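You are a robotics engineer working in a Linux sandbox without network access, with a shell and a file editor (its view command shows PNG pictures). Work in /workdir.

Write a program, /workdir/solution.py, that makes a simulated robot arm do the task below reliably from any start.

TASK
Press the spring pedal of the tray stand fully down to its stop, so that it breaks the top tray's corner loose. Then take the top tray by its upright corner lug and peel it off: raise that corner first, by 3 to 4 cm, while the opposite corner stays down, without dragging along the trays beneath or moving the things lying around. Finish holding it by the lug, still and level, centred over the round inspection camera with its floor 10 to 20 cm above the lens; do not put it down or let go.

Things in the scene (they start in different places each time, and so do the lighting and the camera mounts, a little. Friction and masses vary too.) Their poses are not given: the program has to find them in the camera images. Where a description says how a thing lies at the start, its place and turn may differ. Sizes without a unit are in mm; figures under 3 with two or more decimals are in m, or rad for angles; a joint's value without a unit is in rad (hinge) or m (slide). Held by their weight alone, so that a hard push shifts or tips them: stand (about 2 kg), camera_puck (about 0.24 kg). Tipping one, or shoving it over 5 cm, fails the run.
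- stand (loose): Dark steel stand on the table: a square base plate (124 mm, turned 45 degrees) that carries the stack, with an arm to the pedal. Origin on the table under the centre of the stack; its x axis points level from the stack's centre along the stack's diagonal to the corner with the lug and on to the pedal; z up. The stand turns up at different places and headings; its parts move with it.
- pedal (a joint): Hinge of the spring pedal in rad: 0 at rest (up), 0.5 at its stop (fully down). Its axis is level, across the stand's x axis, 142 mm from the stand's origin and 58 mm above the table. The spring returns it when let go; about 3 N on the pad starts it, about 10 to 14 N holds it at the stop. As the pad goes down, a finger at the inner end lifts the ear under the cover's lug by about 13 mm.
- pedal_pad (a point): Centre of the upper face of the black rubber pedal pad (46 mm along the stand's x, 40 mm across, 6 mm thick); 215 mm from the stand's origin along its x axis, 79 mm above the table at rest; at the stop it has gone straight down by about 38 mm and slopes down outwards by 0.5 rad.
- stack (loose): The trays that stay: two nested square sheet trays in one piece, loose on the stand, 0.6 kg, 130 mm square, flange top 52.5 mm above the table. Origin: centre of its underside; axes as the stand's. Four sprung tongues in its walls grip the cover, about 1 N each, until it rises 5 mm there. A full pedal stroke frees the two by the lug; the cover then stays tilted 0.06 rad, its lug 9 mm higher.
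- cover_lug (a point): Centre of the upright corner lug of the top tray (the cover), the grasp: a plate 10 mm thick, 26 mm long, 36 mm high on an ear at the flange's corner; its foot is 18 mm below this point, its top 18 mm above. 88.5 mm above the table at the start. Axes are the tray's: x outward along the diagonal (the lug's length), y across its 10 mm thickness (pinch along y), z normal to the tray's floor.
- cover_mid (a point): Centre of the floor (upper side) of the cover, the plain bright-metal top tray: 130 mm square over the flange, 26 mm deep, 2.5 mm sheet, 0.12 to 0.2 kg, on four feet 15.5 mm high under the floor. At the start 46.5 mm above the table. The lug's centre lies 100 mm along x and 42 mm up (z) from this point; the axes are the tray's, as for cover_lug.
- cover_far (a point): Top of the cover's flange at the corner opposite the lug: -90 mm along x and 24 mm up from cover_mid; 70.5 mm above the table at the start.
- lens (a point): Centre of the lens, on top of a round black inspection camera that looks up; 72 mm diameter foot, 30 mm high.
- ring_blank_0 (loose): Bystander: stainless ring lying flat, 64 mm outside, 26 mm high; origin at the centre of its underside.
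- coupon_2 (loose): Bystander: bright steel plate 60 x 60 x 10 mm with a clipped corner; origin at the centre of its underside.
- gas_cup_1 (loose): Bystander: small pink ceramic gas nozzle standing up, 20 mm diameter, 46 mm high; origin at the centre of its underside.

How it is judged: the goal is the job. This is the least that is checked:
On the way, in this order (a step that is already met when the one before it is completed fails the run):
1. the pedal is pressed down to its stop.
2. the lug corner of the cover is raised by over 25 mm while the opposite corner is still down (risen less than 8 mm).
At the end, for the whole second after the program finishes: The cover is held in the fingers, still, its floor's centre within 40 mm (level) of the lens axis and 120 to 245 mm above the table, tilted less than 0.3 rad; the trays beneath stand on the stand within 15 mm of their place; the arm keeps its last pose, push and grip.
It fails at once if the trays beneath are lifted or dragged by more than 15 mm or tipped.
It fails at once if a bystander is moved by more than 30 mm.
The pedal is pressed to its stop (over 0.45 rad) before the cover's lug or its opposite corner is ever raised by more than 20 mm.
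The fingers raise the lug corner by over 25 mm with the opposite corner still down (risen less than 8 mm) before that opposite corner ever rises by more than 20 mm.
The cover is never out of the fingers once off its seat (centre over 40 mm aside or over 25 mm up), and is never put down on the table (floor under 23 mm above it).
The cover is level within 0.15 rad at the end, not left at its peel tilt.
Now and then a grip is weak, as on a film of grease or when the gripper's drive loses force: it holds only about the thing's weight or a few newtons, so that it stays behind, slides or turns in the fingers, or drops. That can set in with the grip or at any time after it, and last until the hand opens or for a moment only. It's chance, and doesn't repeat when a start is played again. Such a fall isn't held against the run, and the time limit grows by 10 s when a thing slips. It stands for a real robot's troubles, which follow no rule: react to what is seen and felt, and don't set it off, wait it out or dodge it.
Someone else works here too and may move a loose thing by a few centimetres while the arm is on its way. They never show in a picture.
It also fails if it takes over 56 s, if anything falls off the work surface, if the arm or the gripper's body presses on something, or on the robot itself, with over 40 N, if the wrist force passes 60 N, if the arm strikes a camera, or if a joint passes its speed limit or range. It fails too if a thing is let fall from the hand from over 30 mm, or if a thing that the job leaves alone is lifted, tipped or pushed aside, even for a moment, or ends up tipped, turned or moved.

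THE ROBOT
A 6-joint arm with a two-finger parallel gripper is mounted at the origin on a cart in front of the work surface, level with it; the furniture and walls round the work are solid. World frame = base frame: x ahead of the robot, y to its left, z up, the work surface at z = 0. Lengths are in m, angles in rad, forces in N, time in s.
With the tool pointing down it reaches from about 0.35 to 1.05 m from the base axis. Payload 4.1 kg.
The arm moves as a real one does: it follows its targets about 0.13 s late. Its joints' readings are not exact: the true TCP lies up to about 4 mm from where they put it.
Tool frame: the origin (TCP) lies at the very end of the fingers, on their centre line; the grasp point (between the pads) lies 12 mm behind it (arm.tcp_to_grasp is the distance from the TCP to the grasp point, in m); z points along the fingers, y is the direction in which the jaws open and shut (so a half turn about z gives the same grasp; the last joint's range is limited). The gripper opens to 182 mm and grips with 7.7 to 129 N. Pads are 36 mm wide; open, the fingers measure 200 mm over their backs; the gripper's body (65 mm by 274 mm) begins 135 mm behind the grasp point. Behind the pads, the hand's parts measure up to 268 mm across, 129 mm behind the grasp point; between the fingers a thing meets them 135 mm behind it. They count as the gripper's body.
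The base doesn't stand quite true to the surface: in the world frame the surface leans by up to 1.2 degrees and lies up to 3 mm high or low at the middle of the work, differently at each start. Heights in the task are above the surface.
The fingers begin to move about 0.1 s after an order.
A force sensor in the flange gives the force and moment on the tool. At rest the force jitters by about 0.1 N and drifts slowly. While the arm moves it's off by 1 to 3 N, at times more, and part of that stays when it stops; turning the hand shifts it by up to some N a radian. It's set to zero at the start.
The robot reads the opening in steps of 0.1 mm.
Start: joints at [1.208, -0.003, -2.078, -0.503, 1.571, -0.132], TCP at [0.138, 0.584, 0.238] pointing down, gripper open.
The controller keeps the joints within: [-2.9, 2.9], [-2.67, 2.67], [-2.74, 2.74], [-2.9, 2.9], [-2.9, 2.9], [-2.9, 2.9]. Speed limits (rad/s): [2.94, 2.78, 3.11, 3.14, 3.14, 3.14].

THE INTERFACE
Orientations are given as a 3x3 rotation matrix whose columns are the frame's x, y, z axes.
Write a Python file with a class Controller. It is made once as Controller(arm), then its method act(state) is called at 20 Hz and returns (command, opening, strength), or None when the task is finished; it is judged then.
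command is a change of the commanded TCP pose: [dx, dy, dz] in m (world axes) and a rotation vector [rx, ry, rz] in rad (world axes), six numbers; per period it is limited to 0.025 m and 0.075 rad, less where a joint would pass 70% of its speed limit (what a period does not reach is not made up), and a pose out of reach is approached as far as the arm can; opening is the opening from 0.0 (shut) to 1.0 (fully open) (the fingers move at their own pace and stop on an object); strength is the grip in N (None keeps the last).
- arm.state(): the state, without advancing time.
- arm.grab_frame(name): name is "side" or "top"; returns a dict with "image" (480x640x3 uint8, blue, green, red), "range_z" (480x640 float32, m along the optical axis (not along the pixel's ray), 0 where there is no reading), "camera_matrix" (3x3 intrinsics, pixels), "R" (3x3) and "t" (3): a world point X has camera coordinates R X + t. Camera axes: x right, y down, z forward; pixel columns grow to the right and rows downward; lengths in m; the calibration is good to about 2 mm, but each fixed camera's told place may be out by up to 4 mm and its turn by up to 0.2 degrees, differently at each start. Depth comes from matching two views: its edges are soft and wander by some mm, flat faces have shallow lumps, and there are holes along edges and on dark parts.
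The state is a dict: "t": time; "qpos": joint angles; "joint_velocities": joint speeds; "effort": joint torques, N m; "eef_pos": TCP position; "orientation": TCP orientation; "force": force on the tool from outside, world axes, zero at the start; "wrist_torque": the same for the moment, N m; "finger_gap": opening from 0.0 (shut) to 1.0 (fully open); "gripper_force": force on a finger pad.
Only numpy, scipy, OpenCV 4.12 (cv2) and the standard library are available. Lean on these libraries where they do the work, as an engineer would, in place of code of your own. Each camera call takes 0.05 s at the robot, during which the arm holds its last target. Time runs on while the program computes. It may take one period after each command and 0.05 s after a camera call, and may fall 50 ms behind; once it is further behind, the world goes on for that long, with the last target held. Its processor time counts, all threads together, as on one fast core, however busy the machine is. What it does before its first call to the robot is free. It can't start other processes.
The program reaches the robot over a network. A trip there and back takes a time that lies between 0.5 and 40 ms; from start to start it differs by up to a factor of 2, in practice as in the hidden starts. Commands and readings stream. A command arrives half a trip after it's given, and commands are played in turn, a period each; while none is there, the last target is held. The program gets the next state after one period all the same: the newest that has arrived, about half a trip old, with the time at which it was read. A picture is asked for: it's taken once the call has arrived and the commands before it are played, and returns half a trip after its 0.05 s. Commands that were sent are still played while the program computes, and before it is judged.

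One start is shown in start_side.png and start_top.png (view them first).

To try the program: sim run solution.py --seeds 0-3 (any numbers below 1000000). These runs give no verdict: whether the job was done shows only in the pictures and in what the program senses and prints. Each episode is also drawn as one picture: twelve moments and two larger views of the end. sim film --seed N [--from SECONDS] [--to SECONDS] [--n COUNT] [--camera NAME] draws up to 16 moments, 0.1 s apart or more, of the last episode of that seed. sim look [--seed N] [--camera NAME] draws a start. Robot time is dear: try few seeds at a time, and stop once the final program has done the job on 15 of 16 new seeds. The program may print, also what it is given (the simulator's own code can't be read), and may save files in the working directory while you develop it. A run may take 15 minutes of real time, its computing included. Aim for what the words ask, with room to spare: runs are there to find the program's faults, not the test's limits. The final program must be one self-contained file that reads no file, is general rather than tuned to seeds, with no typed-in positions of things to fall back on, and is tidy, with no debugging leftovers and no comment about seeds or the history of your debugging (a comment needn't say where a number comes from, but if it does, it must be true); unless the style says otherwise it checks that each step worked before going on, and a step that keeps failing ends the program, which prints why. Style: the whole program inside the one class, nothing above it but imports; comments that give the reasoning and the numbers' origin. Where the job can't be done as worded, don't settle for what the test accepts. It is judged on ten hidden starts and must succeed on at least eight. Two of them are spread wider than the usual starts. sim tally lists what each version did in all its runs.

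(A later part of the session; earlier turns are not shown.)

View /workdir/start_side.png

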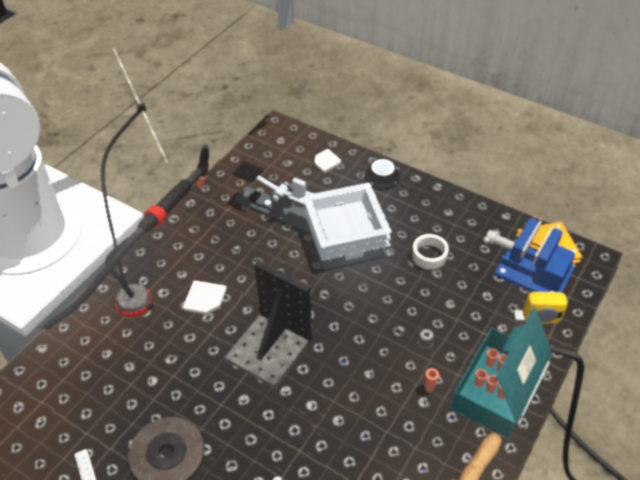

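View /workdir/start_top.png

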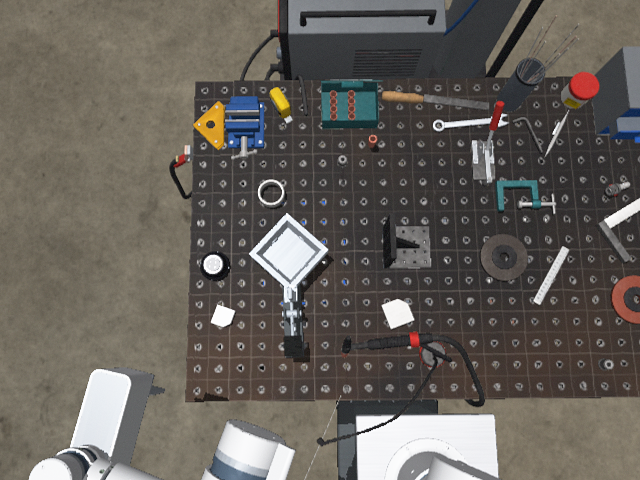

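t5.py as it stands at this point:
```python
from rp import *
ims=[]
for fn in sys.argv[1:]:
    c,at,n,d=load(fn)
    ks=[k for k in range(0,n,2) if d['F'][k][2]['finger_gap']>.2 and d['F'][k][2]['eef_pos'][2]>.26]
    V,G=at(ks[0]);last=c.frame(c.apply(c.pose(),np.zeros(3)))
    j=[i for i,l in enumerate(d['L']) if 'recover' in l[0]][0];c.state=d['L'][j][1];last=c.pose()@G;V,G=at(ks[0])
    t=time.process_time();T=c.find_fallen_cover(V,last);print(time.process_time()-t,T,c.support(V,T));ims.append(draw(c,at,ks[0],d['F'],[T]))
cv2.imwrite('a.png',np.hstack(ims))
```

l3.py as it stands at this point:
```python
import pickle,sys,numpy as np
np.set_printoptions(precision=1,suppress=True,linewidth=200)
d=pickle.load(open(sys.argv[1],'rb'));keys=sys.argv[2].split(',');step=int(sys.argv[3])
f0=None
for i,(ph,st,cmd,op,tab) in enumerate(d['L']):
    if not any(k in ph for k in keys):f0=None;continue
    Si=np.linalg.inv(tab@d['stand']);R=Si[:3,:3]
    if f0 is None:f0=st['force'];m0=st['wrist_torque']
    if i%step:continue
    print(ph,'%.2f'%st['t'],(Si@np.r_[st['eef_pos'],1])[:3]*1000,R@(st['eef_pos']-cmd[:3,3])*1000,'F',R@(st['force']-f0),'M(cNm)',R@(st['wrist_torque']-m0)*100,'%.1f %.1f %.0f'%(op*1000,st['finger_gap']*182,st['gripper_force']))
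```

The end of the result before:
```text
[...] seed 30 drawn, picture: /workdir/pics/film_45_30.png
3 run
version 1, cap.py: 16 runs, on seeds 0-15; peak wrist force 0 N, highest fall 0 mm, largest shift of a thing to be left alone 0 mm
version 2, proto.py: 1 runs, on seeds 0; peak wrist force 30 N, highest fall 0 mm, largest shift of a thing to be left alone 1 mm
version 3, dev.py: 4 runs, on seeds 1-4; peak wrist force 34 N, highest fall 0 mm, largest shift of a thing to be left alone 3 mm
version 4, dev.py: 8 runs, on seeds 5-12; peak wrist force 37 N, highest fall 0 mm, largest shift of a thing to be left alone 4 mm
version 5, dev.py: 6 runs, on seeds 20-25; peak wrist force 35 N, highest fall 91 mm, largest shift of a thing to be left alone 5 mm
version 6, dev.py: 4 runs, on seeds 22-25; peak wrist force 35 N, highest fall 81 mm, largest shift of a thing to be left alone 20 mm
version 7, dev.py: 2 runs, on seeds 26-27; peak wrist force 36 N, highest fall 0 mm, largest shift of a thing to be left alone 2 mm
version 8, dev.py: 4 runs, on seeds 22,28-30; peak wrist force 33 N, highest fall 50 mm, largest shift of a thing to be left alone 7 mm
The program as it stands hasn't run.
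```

```bash
cd /workdir; rm log/r18882* log/r18881* log/r19070*; python3 t5.py log/r18968_2036.pkl; python3 l3.py log/r18968_2036.pkl feel_way,reach_lug 2 | awk '$2>27 && $2<43'; sim film --seed 30 --from 31 --to 52 --n 12
```

View /workdir/a.png

```text
0.5338190780000001 [[-0.743  0.534 -0.404  0.439]
 [-0.6   -0.799  0.048  0.421]
 [-0.297  0.278  0.914  0.033]
 [ 0.     0.     0.     1.   ]] 0.693422519509476
reach_lug/move 27.10 [ 225.2 -115.3  280.4] [-0.2 -3.6  7.5] F [ 0.  -0.6  0.3] M(cNm) [-2.7  2.5  0.5] 25.0 38.0 0
reach_lug/move 27.20 [ 227.8 -114.1  276.4] [ 2.2 -6.2 12.1] F [ 1.7 -0.2 -0.7] M(cNm) [ -5.4 -16.3   0.3] 25.0 26.8 0
reach_lug/move 27.30 [ 227.3 -111.2  270.4] [ 1.1 -8.4 17.3] F [-0.5 -0.3  0.2] M(cNm) [-2.8  1.3 -0.1] 25.0 25.2 0
reach_lug/move 27.40 [ 227.2 -107.1  261.4] [  0.6 -10.4  21.7] F [-0.1  0.9  0.4] M(cNm) [-4.7 -3.4 -2.6] 25.0 25.1 0
reach_lug/move 27.50 [ 227.7 -101.8  249.7] [  0.4 -11.9  24.9] F [-0.4  0.8  1. ] M(cNm) [-10.5  -5.1  -3.6] 25.0 25.0 0
reach_lug/move 27.60 [228.2 -95.7 236. ] [  0.3 -12.8  26.7] F [ 0.6 -0.1  0.2] M(cNm) [-14.5 -11.9  -0.9] 25.0 25.0 0
reach_lug/move 27.70 [228.9 -88.9 221. ] [  0.4 -13.   27. ] F [ 0.4 -0.2 -0.3] M(cNm) [-15.1 -18.   -2.4] 25.0 25.0 0
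reach_lug/move 27.80 [229.7 -81.9 205.5] [  0.6 -12.5  25.8] F [ 0.4  0.9 -0.4] M(cNm) [-19.3 -23.   -3.2] 25.0 25.0 0
reach_lug/move 27.90 [230.5 -75.  190.2] [  0.9 -11.2  23. ] F [ 0.4  2.  -1.2] M(cNm) [-19.  -30.3  -2.7] 25.0 25.0 0
reach_lug/move 28.00 [231.3 -68.6 176.1] [ 1.3 -9.3 18.8] F [ 1.4  2.2 -2.1] M(cNm) [-19.8 -36.6  -2.4] 25.0 25.0 0
reach_lug/move 28.10 [232.2 -62.9 163.8] [ 1.9 -6.8 13.5] F [ 1.   1.  -0.4] M(cNm) [-23.  -41.3  -5. ] 25.0 25.0 0
reach_lug/move 28.20 [232.9 -58.3 154. ] [ 2.5 -3.9  7.3] F [ 0.8  2.4 -0.7] M(cNm) [-26.  -42.2  -5.8] 25.0 25.0 0
reach_lug/move 28.30 [233.4 -55.2 147.4] [ 3.3 -1.2  2.5] F [ 1.1  2.5 -1.9] M(cNm) [-20.8 -50.   -6.5] 25.0 25.0 0
reach_lug/move 28.40 [232.5 -54.2 145.2] [ 5.  -2.  10.4] F [ 1.1  1.8 -1. ] M(cNm) [-23.8 -49.8  -7.5] 25.0 25.0 0
reach_lug/move 28.50 [230.  -55.9 143.8] [ 6.8 -6.7 26.2] F [0.6 0.7 1. ] M(cNm) [-21.7 -38.1  -5.4] 25.0 25.0 0
reach_lug/move 28.60 [228.5 -57.3 134.2] [ 10.  -11.3  35.3] F [ 0.9  1.4 -0.5] M(cNm) [-24.5 -49.5  -3.2] 25.0 25.0 0
reach_lug/move 28.70 [225.8 -55.  116.6] [ 10.9 -11.6  32. ] F [ 0.9  1.1 -1.4] M(cNm) [-27.1 -47.   -6.2] 25.0 25.0 0
reach_lug/move 28.80 [222.6 -50.7  97.4] [ 9.1 -8.2 18. ] F [ 0.6  2.5 -2.1] M(cNm) [-25.8 -46.4  -4.7] 25.0 25.0 0
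reach_lug/settle 28.90 [220.7 -46.8  83. ] [ 7.2 -4.3  3.6] F [-1.   2.2 -2.7] M(cNm) [-25.9 -46.   -4.9] 25.0 25.0 0
reach_lug/settle 29.00 [219.3 -45.3  78.1] [ 5.8 -2.8 -1.2] F [2.7 1.4 1. ] M(cNm) [ -16.6 -104.7  -22.6] 25.0 25.0 1
reach_lug/settle 29.10 [216.9 -45.2  79.2] [ 3.4 -2.7 -0.2] F [ 0.8  1.3 -0.1] M(cNm) [-26.3 -44.7  -1.8] 25.0 25.0 0
reach_lug/settle 29.20 [215.4 -44.4  79.4] [ 1.9 -1.9  0.1] F [ 0.8  1.9 -1. ] M(cNm) [-24.8 -47.6  -3.3] 25.0 25.0 0
grip_lug/feel_way/tare 29.30 [214.3 -43.5  79.6] [ 0.8 -1.   0.2] F [ 0.8  2.6 -1.2] M(cNm) [-20.  -44.7  -4.9] 25.0 25.0 0
grip_lug/feel_way/tare 29.40 [213.6 -43.   79.7] [ 0.2 -0.6  0.3] F [ 0.7  2.6 -1.1] M(cNm) [-21.2 -45.7  -5.1] 25.0 25.0 0
grip_lug/feel_way/move 29.50 [213.4 -42.9  79.7] [-0.  -0.4  0.5] F [ 0.9  2.8 -1.1] M(cNm) [-20.8 -46.5  -5.8] 25.0 25.0 0
grip_lug/feel_way/move 29.60 [213.3 -42.8  79.7] [ 0.3 -0.3  1.4] F [ 0.6  2.2 -1.3] M(cNm) [-22.3 -47.9  -4.3] 25.0 25.0 0
grip_lug/feel_way/move 29.70 [213.2 -42.6  79.7] [ 0.9 -0.3  3.3] F [ 0.6  2.2 -1.2] M(cNm) [-20.6 -48.4  -5.7] 25.0 25.0 0
grip_lug/feel_way/move 29.80 [212.7 -42.2  79.6] [ 1.7 -0.   5.9] F [ 0.9  1.7 -0.6] M(cNm) [-24.8 -44.5  -2.4] 25.0 25.0 0
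grip_lug/feel_way/move 29.90 [212.7 -40.7  77.2] [3.1 1.3 6.9] F [ 1.8 -0.5  2. ] M(cNm) [-75.9 -54.3   5.8] 25.0 25.0 1
grip_lug/feel_way/move 30.00 [212.4 -39.   72.8] [4.5 2.8 6.4] F [5.4 0.7 3.7] M(cNm) [ -26.6 -148.9  -31.3] 25.0 25.0 2
reach_lug/move 32.70 [235.6   6.3 280. ] [ 1.1 -0.4  0.6] F [0. 0. 0.] M(cNm) [0. 0. 0.] 25.0 42.0 0
reach_lug/move 33.21 [234.4   6.5 280.9] [-0.   2.   6.1] F [-0.5 -0.2  0.2] M(cNm) [ 2.1  0.9 -2.4] 25.0 42.0 0
reach_lug/move 33.31 [234.    6.2 281. ] [-0.3  5.7 14.9] F [ 0.9  0.5 -1.8] M(cNm) [ 12.4 -13.2  -0.5] 25.0 30.0 0
reach_lug/move 33.41 [228.9   2.4 280.7] [-5.   7.7 27.2] F [-2.4  0.4  1.1] M(cNm) [11.3 12.3 -4.7] 25.0 25.6 0
reach_lug/move 33.51 [228.4  -1.7 270.7] [-5.2 10.6 32.4] F [-1.1 -0.4 -0.2] M(cNm) [ 5.2 -4.5 -0. ] 25.0 25.1 0
reach_lug/move 33.61 [228.2  -7.6 257.1] [-4.9 12.6 35.8] F [-1.5 -0.6  0.5] M(cNm) [ 0.  -8.1 -3.9] 25.0 25.0 0
reach_lug/move 33.71 [227.8 -14.9 241.3] [-4.9 13.4 37.7] F [-0.1 -0.1  0.9] M(cNm) [ -4.3 -14.5  -0.4] 25.0 25.0 0
reach_lug/move 33.81 [227.5 -22.9 223.8] [-4.7 13.2 37.3] F [-0.5  0.1  0.8] M(cNm) [ -9.  -19.4  -3.8] 25.0 25.0 0
reach_lug/move 33.91 [227.4 -31.  205.7] [-4.5 12.1 34.5] F [-0.5 -0.2  0. ] M(cNm) [-13.4 -28.3  -1.2] 25.0 25.0 0
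reach_lug/move 34.01 [227.5 -38.6 188.3] [-4.1 10.2 29.5] F [ 0.1 -0.2 -0.3] M(cNm) [-20.2 -32.1  -2.4] 25.0 25.0 0
reach_lug/move 34.11 [227.6 -45.4 172.8] [-3.8  7.6 22.8] F [-1.1 -1.6 -0.8] M(cNm) [-26.8 -36.9  -3.4] 25.0 25.0 0
reach_lug/move 34.21 [227.8 -50.7 160.3] [-3.5  4.3 14.9] F [-1.5 -1.  -1.6] M(cNm) [-27.7 -42.3  -2.4] 25.0 25.0 0
reach_lug/move 34.31 [227.9 -54.3 151.7] [-2.9  0.8  8.3] F [-0.4 -0.8 -1.9] M(cNm) [-32.1 -45.7  -1.1] 25.0 25.0 0
reach_lug/move 34.41 [228.4 -55.8 147.4] [ 0.3 -2.6 14.1] F [-0.5  0.4 -1.4] M(cNm) [-28.7 -49.2  -4.5] 25.0 25.0 0
reach_lug/move 34.51 [227.4 -56.7 144.4] [ 4.  -6.7 28.1] F [-0.6 -0.4  0.8] M(cNm) [-22.8 -40.4  -2.5] 25.0 25.0 0
reach_lug/move 34.61 [226.3 -57.7 134.5] [  7.9 -11.1  36.8] F [-0.3 -1.3  1.1] M(cNm) [-31.9 -49.2  -0.6] 25.0 25.0 0
reach_lug/move 34.71 [223.9 -56.1 117.3] [  9.4 -12.1  33.7] F [-0.6 -0.6 -1.1] M(cNm) [-26.9 -47.7  -4.2] 25.0 25.0 0
reach_lug/move 34.81 [220.5 -51.9  98.2] [ 7.4 -8.9 19.8] F [-1.7 -0.3 -1.8] M(cNm) [-27.1 -44.   -2.3] 25.0 25.0 0
reach_lug/settle 34.91 [218.4 -48.   83.8] [ 5.3 -4.9  5.4] F [-1.7  0.  -2.3] M(cNm) [-25.8 -45.3  -5.4] 25.0 25.0 0
reach_lug/settle 35.01 [217.  -46.3  78.6] [ 4.  -3.3  0.3] F [-0.9 -0.5 -2.1] M(cNm) [-26.6 -47.8  -4.9] 25.0 25.0 0
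reach_lug/settle 35.11 [215.1 -46.3  79.5] [ 2.  -3.3  1.1] F [-1.1 -0.1 -0.2] M(cNm) [-26.6 -41.6  -4.1] 25.0 25.0 0
reach_lug/settle 35.21 [213.6 -45.5  79.9] [ 0.6 -2.5  1.6] F [-1.3 -0.  -0.3] M(cNm) [-26.6 -41.8  -2.6] 25.0 25.0 0
reach_lug/settle 35.31 [212.8 -45.   80. ] [-0.2 -2.   1.7] F [-0.6 -0.2 -0.9] M(cNm) [-28.1 -43.9  -1.7] 25.0 25.0 0
reach_lug/settle 35.41 [213.  -44.   79.5] [-0.1 -1.   1.1] F [-1.   0.  -1.7] M(cNm) [-24.9 -45.6  -4.1] 25.0 25.0 0
grip_lug/feel_way/tare 35.51 [213.1 -43.5  79.2] [ 0.1 -0.5  0.9] F [-0.9  0.2 -1.2] M(cNm) [-24.2 -45.7  -2.9] 25.0 25.0 0
grip_lug/feel_way/tare 35.61 [213.  -43.4  79.2] [-0.  -0.4  0.9] F [-0.8 -0.1 -1.2] M(cNm) [-25.5 -44.5  -3.1] 25.0 25.0 0
grip_lug/feel_way/move 35.71 [213.  -43.4  79.2] [ 0.2 -0.4  1.3] F [-1.1 -0.3 -1.3] M(cNm) [-25.4 -46.4  -3. ] 25.0 25.0 0
grip_lug/feel_way/move 35.81 [213.  -43.4  79.2] [ 0.7 -0.4  2.7] F [-1.  -0.2 -1.5] M(cNm) [-25.8 -45.9  -2.1] 25.0 25.0 0
grip_lug/feel_way/move 35.91 [212.8 -43.   78.8] [ 1.6 -0.2  4.6] F [-0.9 -0.3 -0.8] M(cNm) [-29.6 -45.2  -1.6] 25.0 25.0 0
grip_lug/feel_way/move 36.01 [212.9 -41.5  76.3] [3.1 1.  5.1] F [-0.  -3.1  2.7] M(cNm) [-83.4 -49.8   9.3] 25.0 25.0 1
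grip_lug/feel_way/move 36.11 [213.1 -39.3  72.1] [5.  3.1 4.6] F [ 3.1 -1.3  2.9] M(cNm) [ -58.6 -127.1  -19.6] 25.0 25.0 2
reach_lug/move 38.81 [234.1   6.4 279.8] [ 1.2 -0.5  0.3] F [0. 0. 0.] M(cNm) [0. 0. 0.] 25.0 42.0 0
reach_lug/move 39.29 [232.7   6.7 281. ] [-0.2  1.9  6.1] F [-0.5 -0.5 -0.6] M(cNm) [ 3.2  1.1 -1.4] 25.0 42.0 0
reach_lug/move 39.39 [232.2   6.4 281.2] [-0.6  5.6 15.2] F [ 1.   0.2 -2.7] M(cNm) [ 13.9 -12.8  -1.5] 25.0 30.0 0
reach_lug/move 39.49 [227.3   2.7 281.3] [-5.3  7.7 27.8] F [-0.9 -0.4  1.7] M(cNm) [ 5.4 10.6 -0.2] 25.0 25.6 0
reach_lug/move 39.59 [226.9  -1.4 271.3] [-5.5 10.7 33. ] F [0.  0.4 1.1] M(cNm) [ 3.2 -3.7 -0.8] 25.0 25.1 0
reach_lug/move 39.69 [226.9  -7.3 257.6] [-5.3 12.7 36.4] F [-1.1 -0.1 -0.9] M(cNm) [ 0.6 -9.4 -4.2] 25.0 25.0 0
reach_lug/move 39.79 [226.7 -14.7 241.8] [-5.3 13.5 38.3] F [-0.6 -0.3 -0.6] M(cNm) [ -4.3 -16.5  -1.7] 25.0 25.0 0
reach_lug/move 39.89 [226.6 -22.8 224.4] [-5.2 13.3 37.9] F [-0.  -0.1 -0.7] M(cNm) [ -9.5 -19.5  -2.6] 25.0 25.0 0
reach_lug/move 39.99 [226.7 -31.  206.3] [-4.9 12.2 35.1] F [ 0.5 -0.1 -0.1] M(cNm) [-18.2 -26.   -2.3] 25.0 25.0 0
reach_lug/move 40.09 [227.  -38.8 188.9] [-4.5 10.2 30.1] F [-0.1 -0.2 -0.7] M(cNm) [-19.7 -34.5  -2.5] 25.0 25.0 0
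reach_lug/move 40.19 [227.3 -45.5 173.4] [-4.1  7.5 23.5] F [-0.5 -0.1 -0.4] M(cNm) [-27.5 -38.6  -1.4] 25.0 25.0 0
reach_lug/move 40.29 [227.6 -50.9 160.8] [-3.7  4.3 15.5] F [-1.  -0.1 -1. ] M(cNm) [-34.4 -43.3  -0.7] 25.0 25.0 0
reach_lug/move 40.39 [227.8 -54.6 152.3] [-3.1  0.7  8.9] F [-1.  -0.4 -0.2] M(cNm) [-38.7 -43.3  -2.3] 25.0 25.0 0
reach_lug/move 40.49 [228.4 -56.1 147.8] [ 0.2 -2.7 14.5] F [-0.3 -0.2 -1.2] M(cNm) [-32.5 -50.9  -2. ] 25.0 25.0 0
reach_lug/move 40.59 [227.4 -57.  144.6] [ 3.9 -6.8 28.3] F [-1.   0.8  0.4] M(cNm) [-21.3 -42.   -2.7] 25.0 25.0 0
reach_lug/move 40.69 [226.3 -57.9 134.6] [  7.9 -11.2  36.9] F [-0.1 -0.   0.6] M(cNm) [-30.3 -48.5  -2.7] 25.0 25.0 0
reach_lug/move 40.79 [223.9 -56.3 117.4] [  9.4 -12.2  33.8] F [-0.3  1.1 -0.1] M(cNm) [-28.7 -50.1  -1.2] 25.0 25.0 0
reach_lug/move 40.89 [220.5 -52.1  98.3] [ 7.4 -9.  20. ] F [-1.  -0.3 -1.9] M(cNm) [-29.8 -47.5  -0.5] 25.0 25.0 0
reach_lug/settle 40.99 [218.4 -48.1  83.9] [ 5.3 -5.   5.6] F [-2.  -0.6 -2. ] M(cNm) [-29.2 -47.2  -2.6] 25.0 25.0 0
reach_lug/settle 41.09 [217.1 -46.4  78.7] [ 3.9 -3.3  0.4] F [-0.8 -0.1 -1.6] M(cNm) [-31.2 -49.3  -1.3] 25.0 25.0 0
reach_lug/settle 41.19 [215.1 -46.5  79.5] [ 2.  -3.3  1.2] F [-0.7 -0.4 -0. ] M(cNm) [-31.3 -43.9  -0.2] 25.0 25.0 0
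reach_lug/settle 41.29 [213.6 -45.7  80. ] [ 0.5 -2.5  1.7] F [-0.4  0.2 -0.2] M(cNm) [-27.7 -45.3  -1.9] 25.0 25.0 0
reach_lug/settle 41.39 [212.9 -45.2  80.1] [-0.2 -2.   1.8] F [-0.6 -0.1 -0.4] M(cNm) [-29.  -47.3   0.5] 25.0 25.0 0
reach_lug/settle 41.49 [213.  -44.2  79.6] [-0.1 -1.1  1.3] F [-0.5 -0.8 -1. ] M(cNm) [-29.5 -48.1  -2.2] 25.0 25.0 0
grip_lug/feel_way/tare 41.59 [213.2 -43.7  79.3] [ 0.  -0.5  1. ] F [-0.4  0.1 -0.1] M(cNm) [-29.4 -46.1  -1.4] 25.0 25.0 0
grip_lug/feel_way/tare 41.69 [213.1 -43.6  79.3] [-0.1 -0.4  1. ] F [-0.7 -0.1 -0.6] M(cNm) [-30.2 -44.3  -2.4] 25.0 25.0 0
grip_lug/feel_way/move 41.79 [213.  -43.6  79.3] [ 0.1 -0.5  1.5] F [-0.8 -0.4 -0.2] M(cNm) [-30.5 -44.8  -1.4] 25.0 25.0 0
grip_lug/feel_way/move 41.89 [213.  -43.5  79.3] [ 0.7 -0.5  2.9] F [-0.7 -0.3 -0.4] M(cNm) [-32.2 -45.7  -4. ] 25.0 25.0 0
grip_lug/feel_way/move 41.99 [212.9 -43.   78.5] [ 1.7 -0.1  4.4] F [-0.7 -0.3 -0.2] M(cNm) [-30.9 -47.4  -2.2] 25.0 25.0 0
grip_lug/feel_way/move 42.09 [213.1 -41.4  75.8] [3.2 1.3 4.7] F [-0.4 -0.7 -0.3] M(cNm) [-33.7 -44.5  -1.8] 25.0 25.0 0
grip_lug/feel_way/move 42.19 [213.2 -39.1  71.7] [5.  3.3 4.2] F [ 1.1 -2.6  0.8] M(cNm) [-89.3 -69.2   5.9] 25.0 25.0 2
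grip_lug/feel_way/move 42.29 [210.9 -39.1  68.9] [4.6 3.1 5.6] F [-1.3  0.2  0.2] M(cNm) [-33.9 -41.   -1.3] 25.0 25.0 0
grip_lug/feel_way/move 42.39 [207.4 -40.   66.5] [3.1 1.9 7.6] F [-1.1  0.5 -0.5] M(cNm) [-33.5 -42.2  -0.7] 25.0 25.0 0
grip_lug/feel_way/move 42.49 [205.  -41.3  63. ] [2.8 0.3 8.6] F [-0.7 -0.4  0.4] M(cNm) [-33.6 -42.4  -2.1] 25.0 25.0 0
grip_lug/feel_way/move 42.59 [202.7 -42.   58.9] [ 2.6 -0.6  9. ] F [ 0.  -0.2 -1.5] M(cNm) [-32.7 -40.6   0.5] 25.0 25.0 0
grip_lug/feel_way/move 42.69 [200.4 -42.5  54.8] [ 2.1 -1.3  9. ] F [-0.6  0.2  0.3] M(cNm) [-37.5 -38.3  -3.2] 25.0 25.0 0
grip_lug/feel_way/move 42.79 [198.5 -42.4  50.4] [ 1.9 -1.5  8.3] F [-0.2 -0.6 -0.4] M(cNm) [-40.6 -36.9  -2.4] 25.0 25.0 0
grip_lug/feel_way/move 42.89 [197.1 -41.8  46. ] [ 1.9 -1.1  6.9] F [-0.3 -0.5 -0.2] M(cNm) [-37.7 -35.9   0.5] 25.0 25.0 0
grip_lug/feel_way/move 42.99 [195.7 -41.5  42.3] [ 1.5 -0.9  5.5] F [-1.1  0.1 -1.2] M(cNm) [-37.5 -35.6  -2.9] 25.0 25.0 0
picture: /workdir/pics/part_2_30.png
```

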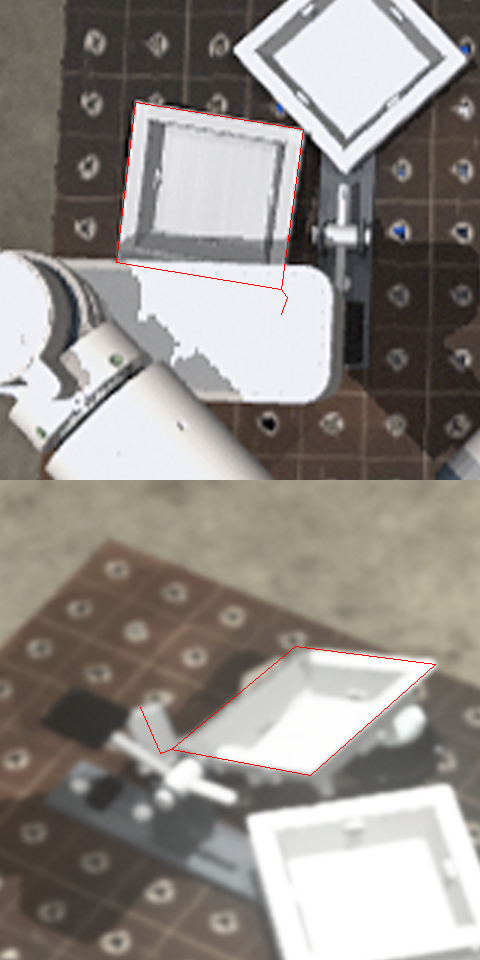

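View /workdir/pics/part_2_30.png

```bash
cd /workdir; cat solution.py
```

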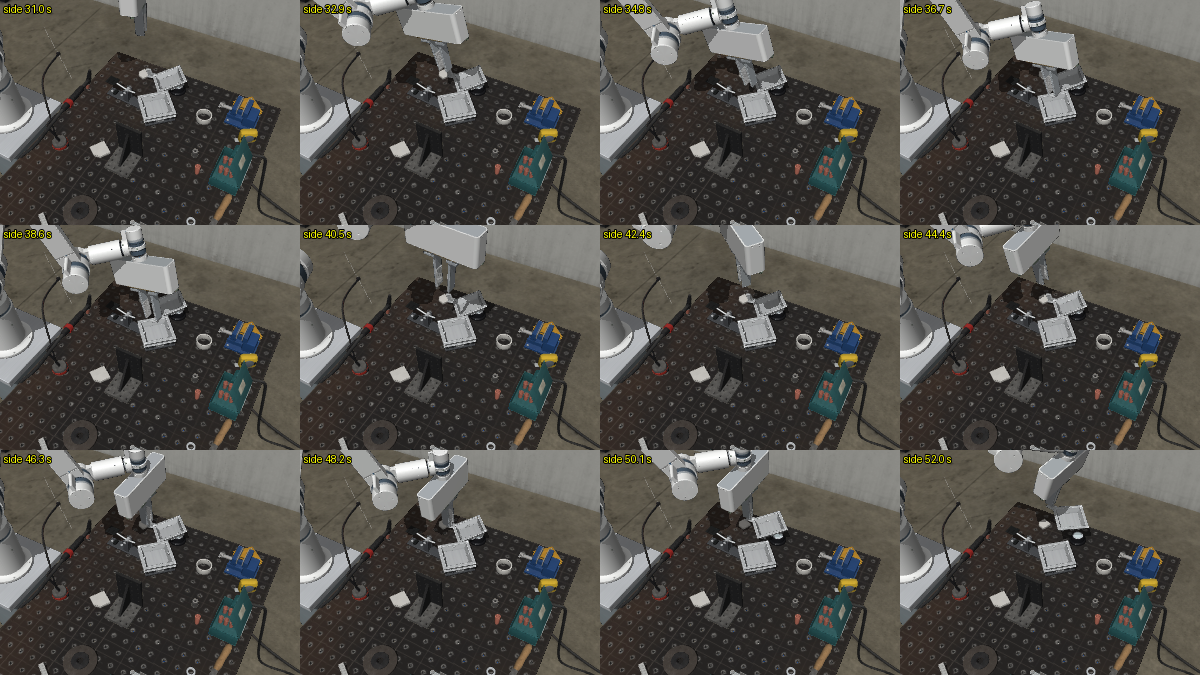

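```text
import itertools

import cv2
import numpy as np
from numpy.linalg import inv, norm
from scipy.ndimage import distance_transform_edt, map_coordinates
from scipy.spatial.transform import Rotation


class Controller:
    """Press the pedal, peel the top tray off by its lug, hold it over the lens.

    The job is one generator (job) that yields once per control period.
    Poses are 4x4 matrices in the table frame, whose z is the height above the
    work surface; self.table takes them to the frame of the robot's readings.
    The cameras give every pose to some mm; touch on the pedal and on the lug
    then takes out what cameras and arm disagree by.
    """

    PERIOD = 0.05
    STROKE = 0.182                  # full opening of the gripper
    OPEN = 0.042                    # 16 mm to spare on each side of the lug
    NARROW = 0.025                  # for a fallen cover, whose lug may lie next to things
    LIGHT_GRIP = 30.0               # N, until the pads lie on the lug
    GRIP = 110.0                    # N; the cover's weight acts 0.1 m from the pinch

    # From the task's description: the stand's frame ...
    PAD_X, PAD_UP, PAD_DOWN = 0.215, 0.079, 0.041
    SEAT_Z = 0.0465                 # the cover's floor when seated
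    STACK_Z = 0.0285                # the next tray's floor: flange 52.5 mm, less 24 mm
    LOOSE_TILT = 0.06               # the cover's tilt after a pedal stroke
    FOOT_X = -0.05                  # it tilts about here: 9 mm / 0.06 behind the lug
    LENS_Z = 0.030
    # ... and the cover's frame (origin cover_mid).
    LUG = np.array([0.100, 0.0, 0.042])
    FAR = np.array([-0.090, 0.0, 0.024])
    LUG_THICKNESS = 0.010
    FLANGE_Z, FLANGE_HALF = 0.024, 0.065
    # Measured in rectified camera pictures.
    FLOOR_HALF, MOUTH_HALF = 0.044, 0.053
    EAR_END, EAR_HALF = 0.116, 0.015
    LIGHT_RADIUS = 0.023            # bright top of the inspection camera

    PEEL_RISE = 0.035               # middle of the 3 to 4 cm asked for
    PIVOT = (-0.068, 0, 0)          # far bottom corner of the wall, inside the next tray
    HOLD_Z = LENS_Z + 0.13          # 10 to 20 cm asked for; low, so that a fall is short
    VOXEL = 0.002
    # What a fit may change, of the cover's x, y, z, roll, pitch, yaw.
    SEATED, PINCHED, FALLEN = [0, 1, 5], [0, 1, 2, 4], [0, 1, 2, 3, 4, 5]

    def __init__(self, arm):
        self.arm = arm
        self.build_tray_model()
        self.grasp_depth = arm.tcp_to_grasp
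        self.state = arm.state()
        self.table = np.eye(4)
        self.sent = self.pose()     # commanded TCP pose so far, in the robot's frame
        self.target = self.sent
        self.opening, self.strength = self.STROKE, self.LIGHT_GRIP
        self.steps = self.job()

    def act(self, state):
        self.state = state
        try:
            next(self.steps)
        except StopIteration:
            return None
        except RuntimeError as reason:
            print(f"Stopped at {state['t']:.1f} s: {reason}")
            return None
        command = np.concatenate(self.difference(self.sent, self.target))
        self.sent = self.target
        return command, self.opening / self.STROKE, self.strength

    def say(self, text):
        print(f"{self.state['t']:5.1f} s  {text}")

    # ------------------------------------------------------------ geometry

    @staticmethod
    def frame(position=(0, 0, 0), rotvec=(0, 0, 0)):
        pose = np.eye(4)
        pose[:3, :3] = Rotation.from_rotvec(rotvec).as_matrix()
        pose[:3, 3] = position
        return pose

    @staticmethod
    def apply(pose, points):
        return points @ pose[:3, :3].T + pose[:3, 3]

    @staticmethod
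    def difference(a, b):
        """Shift and rotation vector that take pose a to pose b."""
        return b[:3, 3] - a[:3, 3], Rotation.from_matrix(b[:3, :3] @ a[:3, :3].T).as_rotvec()

    @staticmethod
    def heading(pose):
        return np.arctan2(pose[1, 0], pose[0, 0])

    @staticmethod
    def tilt(pose):
        return np.arccos(np.clip(pose[2, 2], -1, 1))

    def level(self, pose, height):
        """The level pose with the same place and heading, at the given height."""
        return self.frame((*pose[:2, 3], height), (0, 0, self.heading(pose)))

    def pitched(self, pose, pivot, angle):
        """The pose turned about its y axis through pivot, so that its +x end rises."""
        return pose @ self.frame(pivot, (0, -angle, 0)) @ self.frame(-np.asarray(pivot))

    def seat(self, loose):
        """The cover's pose on the stack, before or after the pedal stroke."""
        foot = (self.FOOT_X, 0, self.STACK_Z - self.SEAT_Z)
        return self.pitched(self.stand @ self.frame((0, 0, self.SEAT_Z)), foot,
                            self.LOOSE_TILT if loose else 0.0)

    # ---------------------------------------------------------- tray model

    def build_tray_model(self):
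        """Sample the cover's faces; tabulate the nearest sample for every voxel."""
        def span(low, high):
            return np.linspace(low, high, int((high - low) / 0.0012) + 2)

        def patch(xs, ys, zs):
            return np.stack(np.meshgrid(xs, ys, zs), -1).reshape(-1, 3)

        up = np.array([0.0, 0.0, 1.0])
        faces = [(patch(span(0.08, self.EAR_END), span(-self.EAR_HALF, self.EAR_HALF),
                        [self.FLANGE_Z]), up),
                 (patch(span(0.087, 0.113), span(-0.005, 0.005), [0.060]), up),
                 (patch(span(0.087, 0.113), [-0.005, 0.005], span(self.FLANGE_Z, 0.060)),
                  np.array([0.0, 1.0, 0.0]))]
        # The square is four copies of one profile: floor, wall, flange.
        profile = np.array([(0, 0), (self.FLOOR_HALF, 0), (self.MOUTH_HALF, self.FLANGE_Z),
                            (self.FLANGE_HALF, self.FLANGE_Z)])
        edges = []      # rows of: point, direction across the edge, normal of the wall
        for side in range(4):
            turn = self.frame(rotvec=(0, 0, np.pi / 4 + side * np.pi / 2))[:3, :3]
            for a, b in itertools.pairwise(profile):
                length = norm(b - a)
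                along = (b - a) / length
                rows = [patch([r], span(-r, r), [z])
                        for r, z in a + span(0, length)[:, None] * along]
                faces.append((np.vstack(rows) @ turn.T, turn @ (-along[1], 0, along[0])))
            wall = turn @ (-self.FLANGE_Z, 0, self.MOUTH_HALF - self.FLOOR_HALF)
            for r, z in profile[1:]:
                facing = up if r == self.FLANGE_HALF else wall / norm(wall)
                edges += [(turn @ (r, y, z), turn[:, 0], facing)
                          for y in np.linspace(-0.8 * r, 0.8 * r, 14)]
        self.edges, self.edge_across, self.edge_facing = np.array(edges).transpose(1, 0, 2)
        self.skin = np.vstack([points for points, _ in faces])
        self.skin_normals = np.vstack([np.tile(n, (len(points), 1)) for points, n in faces])

        self.grid_origin = self.skin.min(0) - 0.04
        cells = np.rint((self.skin - self.grid_origin) / self.VOXEL).astype(int)
        owner = np.full(cells.max(0) + 20, -1)
        owner[tuple(cells.T)] = np.arange(len(cells))
        nearest = distance_transform_edt(owner < 0, return_distances=False, return_indices=True)
        self.nearest = owner[tuple(nearest)]

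    def from_skin(self, local):
        """For points in the cover's frame: offset from its surface, and the normal there."""
        cells = np.clip(np.rint((local - self.grid_origin) / self.VOXEL).astype(int),
                        0, np.array(self.nearest.shape) - 1)
        index = self.nearest[cells[..., 0], cells[..., 1], cells[..., 2]]
        return local - self.skin[index], self.skin_normals[index]

    # ------------------------------------------------------------- cameras

    def survey(self):
        """First look: set up the table frame and both cameras in it, find stand and lens."""
        frames = {name: self.arm.grab_frame(name) for name in ("top", "side")}
        self.cameras, planes = {}, {}
        for name, shot in frames.items():
            rows, columns = np.indices(shot["range_z"].shape)
            pixels = np.stack([columns, rows, np.ones_like(rows)], -1)
            pose = self.frame(-shot["R"].T @ shot["t"])
            pose[:3, :3] = shot["R"].T
            camera = dict(K=shot["camera_matrix"], pose=pose, gain=1.0,
                          rays=(pixels @ inv(shot["camera_matrix"]).T).astype(np.float32))
            self.cameras[name] = camera
            planes[name] = self.fit_surface(self.view(name, shot)["cloud"][::5])

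        # Depth gives the surface's lean well, but its height only to about 1 cm.  The
        # task puts that within 3 mm of zero at the middle of the work, i.e. at the stand.
        def to_table(slope, height):
            return self.frame((0, 0, height), (slope[1], -slope[0], 0))

        rough = to_table(planes["top"][:2], planes["top"][2])
        cloud = self.apply(inv(rough), self.view("top", frames["top"])["cloud"])
        stand = self.match_stand(cloud, np.radians(np.arange(0, 360, 6)))
        if stand is None:
            raise RuntimeError("the tray stand is not to be seen")
        slope = (planes["top"][:2] + planes["side"][:2]) / 2
        self.table = to_table(slope, -slope @ stand[:2, 3])
        for name, camera in self.cameras.items():
            # Stretch each ray's depth so that the measured surface falls on the table.
            rays, origin = camera["rays"] @ camera["pose"][:3, :3].T, camera["pose"][:3, 3]
            true, seen = (np.array([*-p[:2], 1, -p[2]]) for p in
                          (np.r_[slope, self.table[2, 3]], planes[name]))
            camera["gain"] = ((true[:3] @ origin + true[3]) / (seen[:3] @ origin + seen[3])
                              * (rays @ seen[:3]) / (rays @ true[:3])).astype(np.float32)
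            camera["pose"] = inv(self.table) @ camera["pose"]

        # Shift both cameras to agree on the cover.  The one overhead counts for more:
        # errors of height hardly move what it sees.
        self.stand = stand
        fits = {name: self.fit_cover([self.view(name, shot)], self.seat(False), self.SEATED)
                for name, shot in frames.items()}
        place = 0.7 * fits["top"][:3, 3] + 0.3 * fits["side"][:3, 3]
        for name, camera in self.cameras.items():
            camera["pose"] = self.frame(place - fits[name][:3, 3]) @ camera["pose"]
        self.stand = self.frame((*place[:2], 0), (0, 0, self.heading(fits["top"])))

        self.first_views = [self.view(name, shot) for name, shot in frames.items()]
        if self.support(self.first_views, self.seat(False)) < 0.5:
            raise RuntimeError("what was taken for the stand does not carry the tray")
        # Things tall enough to meet the hand; the arm itself starts higher than 0.35 m
        # or at the fingers.
        cloud = self.first_views[0]["cloud"]
        self.obstacles = cloud[(cloud[:, 2] > 0.12) & (cloud[:, 2] < 0.35)
                               & (norm(cloud[:, :2] - place[:2], axis=1) < 0.45)
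                               & (norm(cloud[:, :2] - self.pose()[:2, 3], axis=1) > 0.16)][::2]
        self.lens = self.find_lens(self.first_views, place, 0.38)
        if self.lens is None:
            raise RuntimeError("the inspection camera is not to be seen")

    @staticmethod
    def fit_surface(cloud):
        """(a, b, c) of the work surface z = a x + b y + c, within the arm's reach."""
        reach = norm(cloud[:, :2], axis=1)
        cloud = cloud[(abs(cloud[:, 2]) < 0.035) & (reach > 0.3) & (reach < 0.9)]
        terms = np.c_[cloud[:, :2], np.ones(len(cloud))]
        keep = np.ones(len(cloud), bool)
        for band in (0.015, 0.010, 0.006, 0.005, 0.005):
            plane = np.linalg.lstsq(terms[keep], cloud[keep, 2], rcond=None)[0]
            keep = abs(terms @ plane - cloud[:, 2]) < band
        return plane

    def view(self, name, shot):
        """A camera frame as smoothed depth, brightness and points in the table frame."""
        camera = self.cameras[name]
        valid = shot["range_z"] > 0
        depth = cv2.medianBlur(shot["range_z"], 3) * camera["gain"] * valid
        # Soft edges leave points hanging between a thing and its background.
        kernel = np.ones((3, 3), np.uint8)
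        solid = (depth > 0) & (cv2.morphologyEx(depth, cv2.MORPH_GRADIENT, kernel) < 0.025)
        points = self.apply(camera["pose"].astype(np.float32), camera["rays"] * depth[..., None])
        # Blue parts bare metal best from the brown table and floor; squared, it is about
        # linear in light, so that a blurred edge stays where it is.
        blue = cv2.GaussianBlur(shot["image"][..., 0].astype(np.float32), (0, 0), 0.6)
        nearest = cv2.erode(np.where(depth > 0, depth, np.float32(9)), np.ones((9, 9), np.uint8))
        return dict(K=camera["K"], pose=camera["pose"], depth=depth, solid=solid, points=points,
                    cloud=points[solid], nearest=nearest, light=(blue + 1) ** 2,
                    shade=np.log(blue + 30))

    def look(self):
        return [self.view(name, self.arm.grab_frame(name)) for name in self.cameras]

    def project(self, view, points):
        """Pixels (column, row) and depths of table-frame points."""
        local = self.apply(inv(view["pose"]), points)
        return (local @ view["K"].T)[..., :2] / local[..., 2:], local[..., 2]

    @staticmethod
    def sample(image, pixels, order=0):
        return map_coordinates(image, [pixels[..., 1], pixels[..., 0]], order=order)

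    # ------------------------------------------------------ finding things

    def match_stand(self, cloud, headings):
        """Rough pose of the stand: match its outline from above, 4 to 11 cm high."""
        cell, size = 0.005, 200
        corner = np.array([0.1, -0.35])     # the map spans the reach that the top camera sees
        cloud = cloud[(cloud[:, 2] > 0.04) & (cloud[:, 2] < 0.11)]
        cells = ((cloud[:, :2] - corner) // cell).astype(int)
        cells = cells[((cells >= 0) & (cells < size)).all(1)]
        raised = np.zeros((size, size), np.float32)
        raised[tuple(cells.T)] = 1
        offsets = np.stack(np.meshgrid(*[np.arange(-48, 49) * cell] * 2, indexing="ij"), -1)
        best, found = 0.4, None             # a partly hidden stand still scores above this
        for heading in headings:
            x = offsets @ (np.cos(heading), np.sin(heading))
            y = abs(offsets @ (-np.sin(heading), np.cos(heading)))
            square = (abs(x) + y) / np.sqrt(2)
            shape = np.select([square < self.FLANGE_HALF,
                               (x > 0) & (x < 0.16) & (y < self.EAR_HALF),
                               (abs(x - self.PAD_X) < 0.023) & (y < 0.02),
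                               square < self.FLANGE_HALF + 0.016], [1, 1, 1, -1])
            score = cv2.filter2D(raised, -1, shape.astype(np.float32),
                                 borderType=cv2.BORDER_CONSTANT) / (shape > 0).sum()
            if score.max() > best:
< truncated lines 294-619 >
...   for dz in (0.02, self.PAD_DOWN - self.PAD_UP))
            plans.append((min(room, 0.04) - 0.01 * abs(turn) - 0.02 * lean, room, pose))
        _, room, pose = max(plans, key=lambda plan: plan[0])
        if room < 0.005:
            raise RuntimeError("no room for the hand at the pedal")
        return pose

    def press_pedal(self):
        self.opening = 0.0
        for _ in range(4):
            touch = self.plan_press()
            hover = self.frame((0, 0, 0.025)) @ touch
            if norm(self.pose()[:3, 3] - hover[:3, 3]) > 0.15:
                yield from self.move(self.back_off(hover, 0.15), 0.35, 1.2)
            yield from self.move(hover)
            yield from self.settle()
            planned_for = self.stand
            self.track_stand(self.look(), loose=False)
            if self.stand is not planned_for:
                yield from self.move(self.back_off(hover, 0.05))
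                continue
            pressed = yield from self.stroke_pedal(touch)
            yield from self.move(hover, 0.12)
            if pressed:
                return
            self.say("the pedal did not reach its stop")
            yield from self.move(self.back_off(hover, 0.05))
            yield from self.settle()
            self.track_stand(self.look(), loose=False)
        raise RuntimeError("could not press the pedal to its stop")

    def stroke_pedal(self, touch):
        """Push straight down; True if the spring is felt, then a hard stop at its height."""
        zero = yield from self.tare()
        stroke = self.PAD_UP - self.PAD_DOWN
        spring = 0.0
        while True:
            past_stop = touch[2, 3] - stroke - self.pose()[2, 3]
            push = self.state["force"][2] - zero[2]
            # The spring takes up to 14 N, so 24 N is the stop.  The arm is stiff (some
            # 12 N/mm) and late, hence the creep over the last part.
            creeping = past_stop > -0.014
            if push > (24 if creeping else 18) or past_stop > 0.014:
                break
            if past_stop < -0.008:
                spring = max(spring, push)
            self.command(self.frame((0, 0, -(0.008 if creeping else 0.025) * self.PERIOD))
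                         @ self.commanded())
            yield
        yield from self.wait(0.3)
        if spring < 3 or abs(past_stop) > 0.014 or self.state["force"][2] - zero[2] < 20:
            return False
        # The stop's height is known, so most of the rest is the arm's error in height
        # (the remainder comes from where on the sloping pad the fingers are).
        self.table = self.table @ self.frame((0, 0, -0.7 * (past_stop - 0.001)))
        self.say(f"pedal at its stop, {-past_stop * 1000:+.1f} mm from where expected")
        return True

    # --------------------------------------------------------------- cover

    def grasp_pose(self, cover):
        """Pads on the lug, 2 mm above its centre: the tips stay 8 mm off the ear.

        On a cover that lies tilted the hand stays more upright than the lug, to keep
        the arm in its reach, and higher by what that lowers the tips' corners.
        """
        relief = np.clip(np.arcsin(cover[2, 0]) - self.LOOSE_TILT, -0.3, 0.3)
        pinch = self.frame(self.LUG + (0, 0, 0.002 + 0.012 * abs(relief)), (0, relief, 0))
        return self.back_off(self.hand_down(cover @ pinch), -self.grasp_depth)

    def reach_lug(self, cover, opening):
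        """Bring the open fingers 2 cm above the lug's top."""
        grasp = self.grasp_pose(cover)
        if self.tilt(cover) > 0.9 or self.clearance(grasp) < 0.005:
            raise RuntimeError("the lug lies where the hand cannot take it")
        # The hand starts tipped back a little, so that on the way down its joints turn
        # as they will in the peel, and do not stick on reversing with the cover held.
        above = self.pitched(cover @ self.frame((0, 0, 0.048)), self.LUG, -0.09) @ inv(cover) @ grasp
        here = self.commanded()
        if here[2, 3] < above[2, 3] - 0.01:
            yield from self.move(self.back_off(here, above[2, 3] - here[2, 3]))
        self.opening, self.strength = opening, self.LIGHT_GRIP
        if here[2, 3] > above[2, 3] + 0.1:
            yield from self.move(self.back_off(above, 0.07))
        yield from self.move(above)
        yield from self.settle()

    def loosen_cover(self):
        """Press the pedal until the cover is seen to stay tilted; ends above the lug."""
        for _ in range(2):
            yield from self.press_pedal()
            for _ in range(3):
                planned_for = self.stand
                yield from self.reach_lug(self.seat(loose=True), self.OPEN)
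                views = self.look()
                self.track_lens(views)
                cover = self.track_stand(views, loose=True)
                if self.stand is planned_for:
                    break
            else:
                raise RuntimeError("the stand keeps moving")
            tilt = self.fit_cover(views, cover, self.PINCHED)[2, 0]
            self.say(f"the cover stands tilted by {tilt:.2f} rad")
            if tilt > self.LOOSE_TILT / 2:
                return cover
        raise RuntimeError("the pedal does not break the cover loose")

    def grip_lug(self, cover):
        """Go down round the lug, centre on it by touch and grip; True if it is held."""
        grasp = self.grasp_pose(cover)
        if not (yield from self.feel_way(grasp)):
            self.say("the fingers met something on the way down")
            return False
        yield from self.settle()

        # Close slowly until one finger touches, then move over, so that the grip does
        # not drag the trays.  The wrist's moment shows the touch better than its force:
        # 0.2 N m is about 0.7 N at the fingertips.
        zero = yield from self.tare("wrist_torque")
        while self.gap() > self.LUG_THICKNESS + 0.002 and self.opening > 0:
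            self.opening = max(self.opening - 0.0012, 0.0)
            yield
            moment = (self.state["wrist_torque"] - zero) @ self.state["orientation"][:, 0]
            if abs(moment) > 0.2:
                self.opening = self.gap()
                aside = -np.sign(moment) * (self.gap() - self.LUG_THICKNESS) / 2
                self.table = self.table @ self.frame(aside * grasp[:3, 1])
                self.say(f"lug felt {aside * 1000:+.1f} mm aside")
                yield from self.move(grasp)
                yield from self.settle()
                break
        for _ in range(2):
            self.opening = 0.0
            yield from self.wait(0.3)
            self.strength = self.GRIP
            yield from self.wait(0.3)
            if self.firm() or self.lost():
                break
            self.say(f"the grip reaches only {self.state['gripper_force']:.0f} N; gripping anew")
            yield from self.open_fingers()
        return self.firm()

    def lost(self):
        """The lug is not between the pads."""
        return abs(self.gap() - self.LUG_THICKNESS) > 0.004

    def firm(self):
        return not self.lost() and self.state["gripper_force"] > self.GRIP / 2

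    def open_fingers(self):
        self.opening, self.strength = self.OPEN, self.LIGHT_GRIP
        yield from self.wait(0.5)

    def peel(self, grip):
        """Raise the lug while the far corner stays down; True if the cover came along."""
        start = self.pose() @ grip
        rise = self.PEEL_RISE - (self.apply(start, self.LUG)[2] - self.SEAT_Z - self.LUG[2])
        # Easing the far foot by 2 mm keeps it from being ground into the stack; the far
        # corner, which lies beyond the pivot, sinks by as much again.
        ease = 0.002
        angle = max(rise - ease, 0) / (self.LUG[0] - self.PIVOT[0])
        shares = np.r_[np.zeros(4), 0.5 - 0.5 * np.cos(np.linspace(0, np.pi, 44)), np.ones(6)]
        path = [self.frame((0, 0, ease * min(1, (i + 1) / 6)))
                @ self.pitched(start, self.PIVOT, angle * share) @ inv(grip)
                for i, share in enumerate(shares)]
        # Joints that reverse stick for a while, which puts the hand some mm off its path:
        # integrate the error against the path as it was three periods (the lag) ago.
        trim = self.commanded()[:3, 3] - self.pose()[:3, 3]
        for i, pose in enumerate(path):
            if self.lost():
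                return False
            error = path[max(i - 3, 0)][:3, 3] - self.pose()[:3, 3]
            trim = np.clip(trim + 0.15 * error, -0.008, 0.008)
            self.command(self.frame(trim) @ pose)
            yield
        cover = yield from self.check_cover(grip)
        if cover is not None:
            lug, far = (self.apply(cover, p)[2] - self.SEAT_Z - p[2] for p in (self.LUG, self.FAR))
            self.say(f"peel: lug seen {lug * 1000:.0f} mm up, far corner {far * 1000:.0f} mm")
            if lug > 0.029 and far < 0.008 and self.firm():
                return True
        if not self.lost():
            yield from self.feel_way(path[0])
        return False

    def check_cover(self, grip):
        """Look at the held cover; its pose, or None if it is gone or not made out."""
        for _ in range(2):
            cover = self.find_held_cover(self.look(), grip)
            yield                           # for a reading of the fingers newer than the look
            if self.lost():
                return None
            if cover is not None:
                return cover
        return None

    def carry(self, grip, cover, speed=0.15):
        """Move the held cover to a pose; stops short if it leaves the fingers."""
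        if self.clearance(cover @ inv(grip)) < 0.005:
            raise RuntimeError("no room for the hand where the cover has to go")
        yield from self.move(cover @ inv(grip), speed, 0.4, stop=self.lost)

    def present(self, grip):
        """Lift the cover clear and hold it level over the lens; False if it is not held."""
        # Straight up until the feet are out of the stack, then level with the feet
        # above the pedal, the highest thing on the way.
        cover = self.pose() @ grip
        yield from self.carry(grip, self.frame((0, 0, 0.035)) @ cover, 0.06)
        goal = self.level(cover, max(0.11, cover[2, 3] + 0.04))
        slips = 0
        for _ in range(7):
            yield from self.carry(grip, goal)
            if self.lost():
                return False
            yield from self.settle()
            self.track_lens(self.look())
            cover = yield from self.check_cover(grip)
            if cover is None and self.firm():
                raise RuntimeError("the cover is in the fingers but cannot be made out")
            if cover is None:
                return False
            aside, height = norm(cover[:2, 3] - self.lens[:2]), cover[2, 3] - self.LENS_Z
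            self.say(f"cover seen {aside * 1000:.0f} mm from the lens axis, "
                     f"{height * 1000:.0f} mm above it, tilted {self.tilt(cover):.2f} rad")
            turned = norm(self.difference(self.pose() @ grip, cover)[1])
            grip = inv(self.pose()) @ cover
            if turned > 0.05:               # the fit's scatter is about 0.01 rad
                # A grip that has caught again serves on, with the hand tilted to suit.
                # One that keeps giving way has to be taken anew.
                self.say(f"it has turned {turned:.2f} rad in the fingers")
                slips += 1
                if slips == 2:
                    yield from self.put_back(grip)
                    return False
                goal = self.level(cover, goal[2, 3])
            elif aside < 0.015 and abs(cover[2, 3] - self.HOLD_Z) < 0.015 and self.tilt(cover) < 0.07:
                return True
            else:
                goal = self.frame((*self.lens[:2], self.HOLD_Z), (0, 0, self.heading(goal)))
        raise RuntimeError("the cover does not come to rest level over the lens")

    def put_back(self, grip):
        """Set the cover back into the stack, the one place where it may be let go."""
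        seat = self.seat(loose=True)
        tipped = self.pitched(seat, self.PIVOT, 0.1)
        cover = self.pose() @ grip
        # High enough for the far corner to clear the stack even if it droops further.
        over = self.frame((0, 0, 0.08)) @ tipped
        yield from self.carry(grip, self.frame((0, 0, max(over[2, 3] - cover[2, 3], 0))) @ cover)
        yield from self.carry(grip, over)
        for goal in (self.frame((0, 0, 0.04)) @ tipped, tipped, seat):
            yield from self.settle()
            cover = yield from self.check_cover(grip)
            if self.lost():
                return
            if cover is not None:
                grip = inv(self.pose()) @ cover
            if not (yield from self.feel_way(goal @ inv(grip))):
                return

    def recover(self, last, lifted):
        """Get the hand out of the cameras' way and find where the cover has come to rest."""
        yield from self.open_fingers()
        yield from self.move(self.back_off(self.commanded(), 0.05), 0.12)
        lookout = self.level(last, 0.28) @ self.frame((0.17, 0, 0))
        yield from self.move(self.hand_down(lookout), 0.25)
        yield from self.settle()
        for _ in range(3):
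            views = self.look()
            if not lifted:
                self.track_stand(views, loose=True)
            cover = self.find_fallen_cover(views, last)
            if cover is not None:
                self.say(f"cover found at {cover[:3, 3].round(3)}, "
                         f"tilted {self.tilt(cover):.2f} rad")
                return cover
            yield
        raise RuntimeError("the cover is lost, or does not lie with its lug up")

    def job(self):
        self.survey()
        self.say(f"stand at {self.stand[:2, 3].round(3)}, heading {self.heading(self.stand):.2f}; "
                 f"lens at {self.lens[:2].round(3)}")
        cover = yield from self.loosen_cover()

        lifted, grip = False, None
        for attempt in range(4):
            if attempt:
                self.say("the cover is not held as it should be; taking it anew")
                cover = yield from self.recover(self.pose() @ grip, lifted)
                yield from self.reach_lug(cover, self.NARROW if lifted else self.OPEN)
            held = yield from self.grip_lug(cover)
            grip = inv(self.pose()) @ cover     # the cover's pose in the tool frame
            # Back in the stack, the tongues may grip it again: it is peeled every time.
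            seated = norm(cover[:3, 3] - self.seat(loose=True)[:3, 3]) < 0.012
            if held and (seated or not lifted):
                held = yield from self.peel(grip)
            if held:
                lifted = True
                if (yield from self.present(grip)):
                    self.say("done")
                    return
        raise RuntimeError("the cover could not be gripped and kept in four tries")
```

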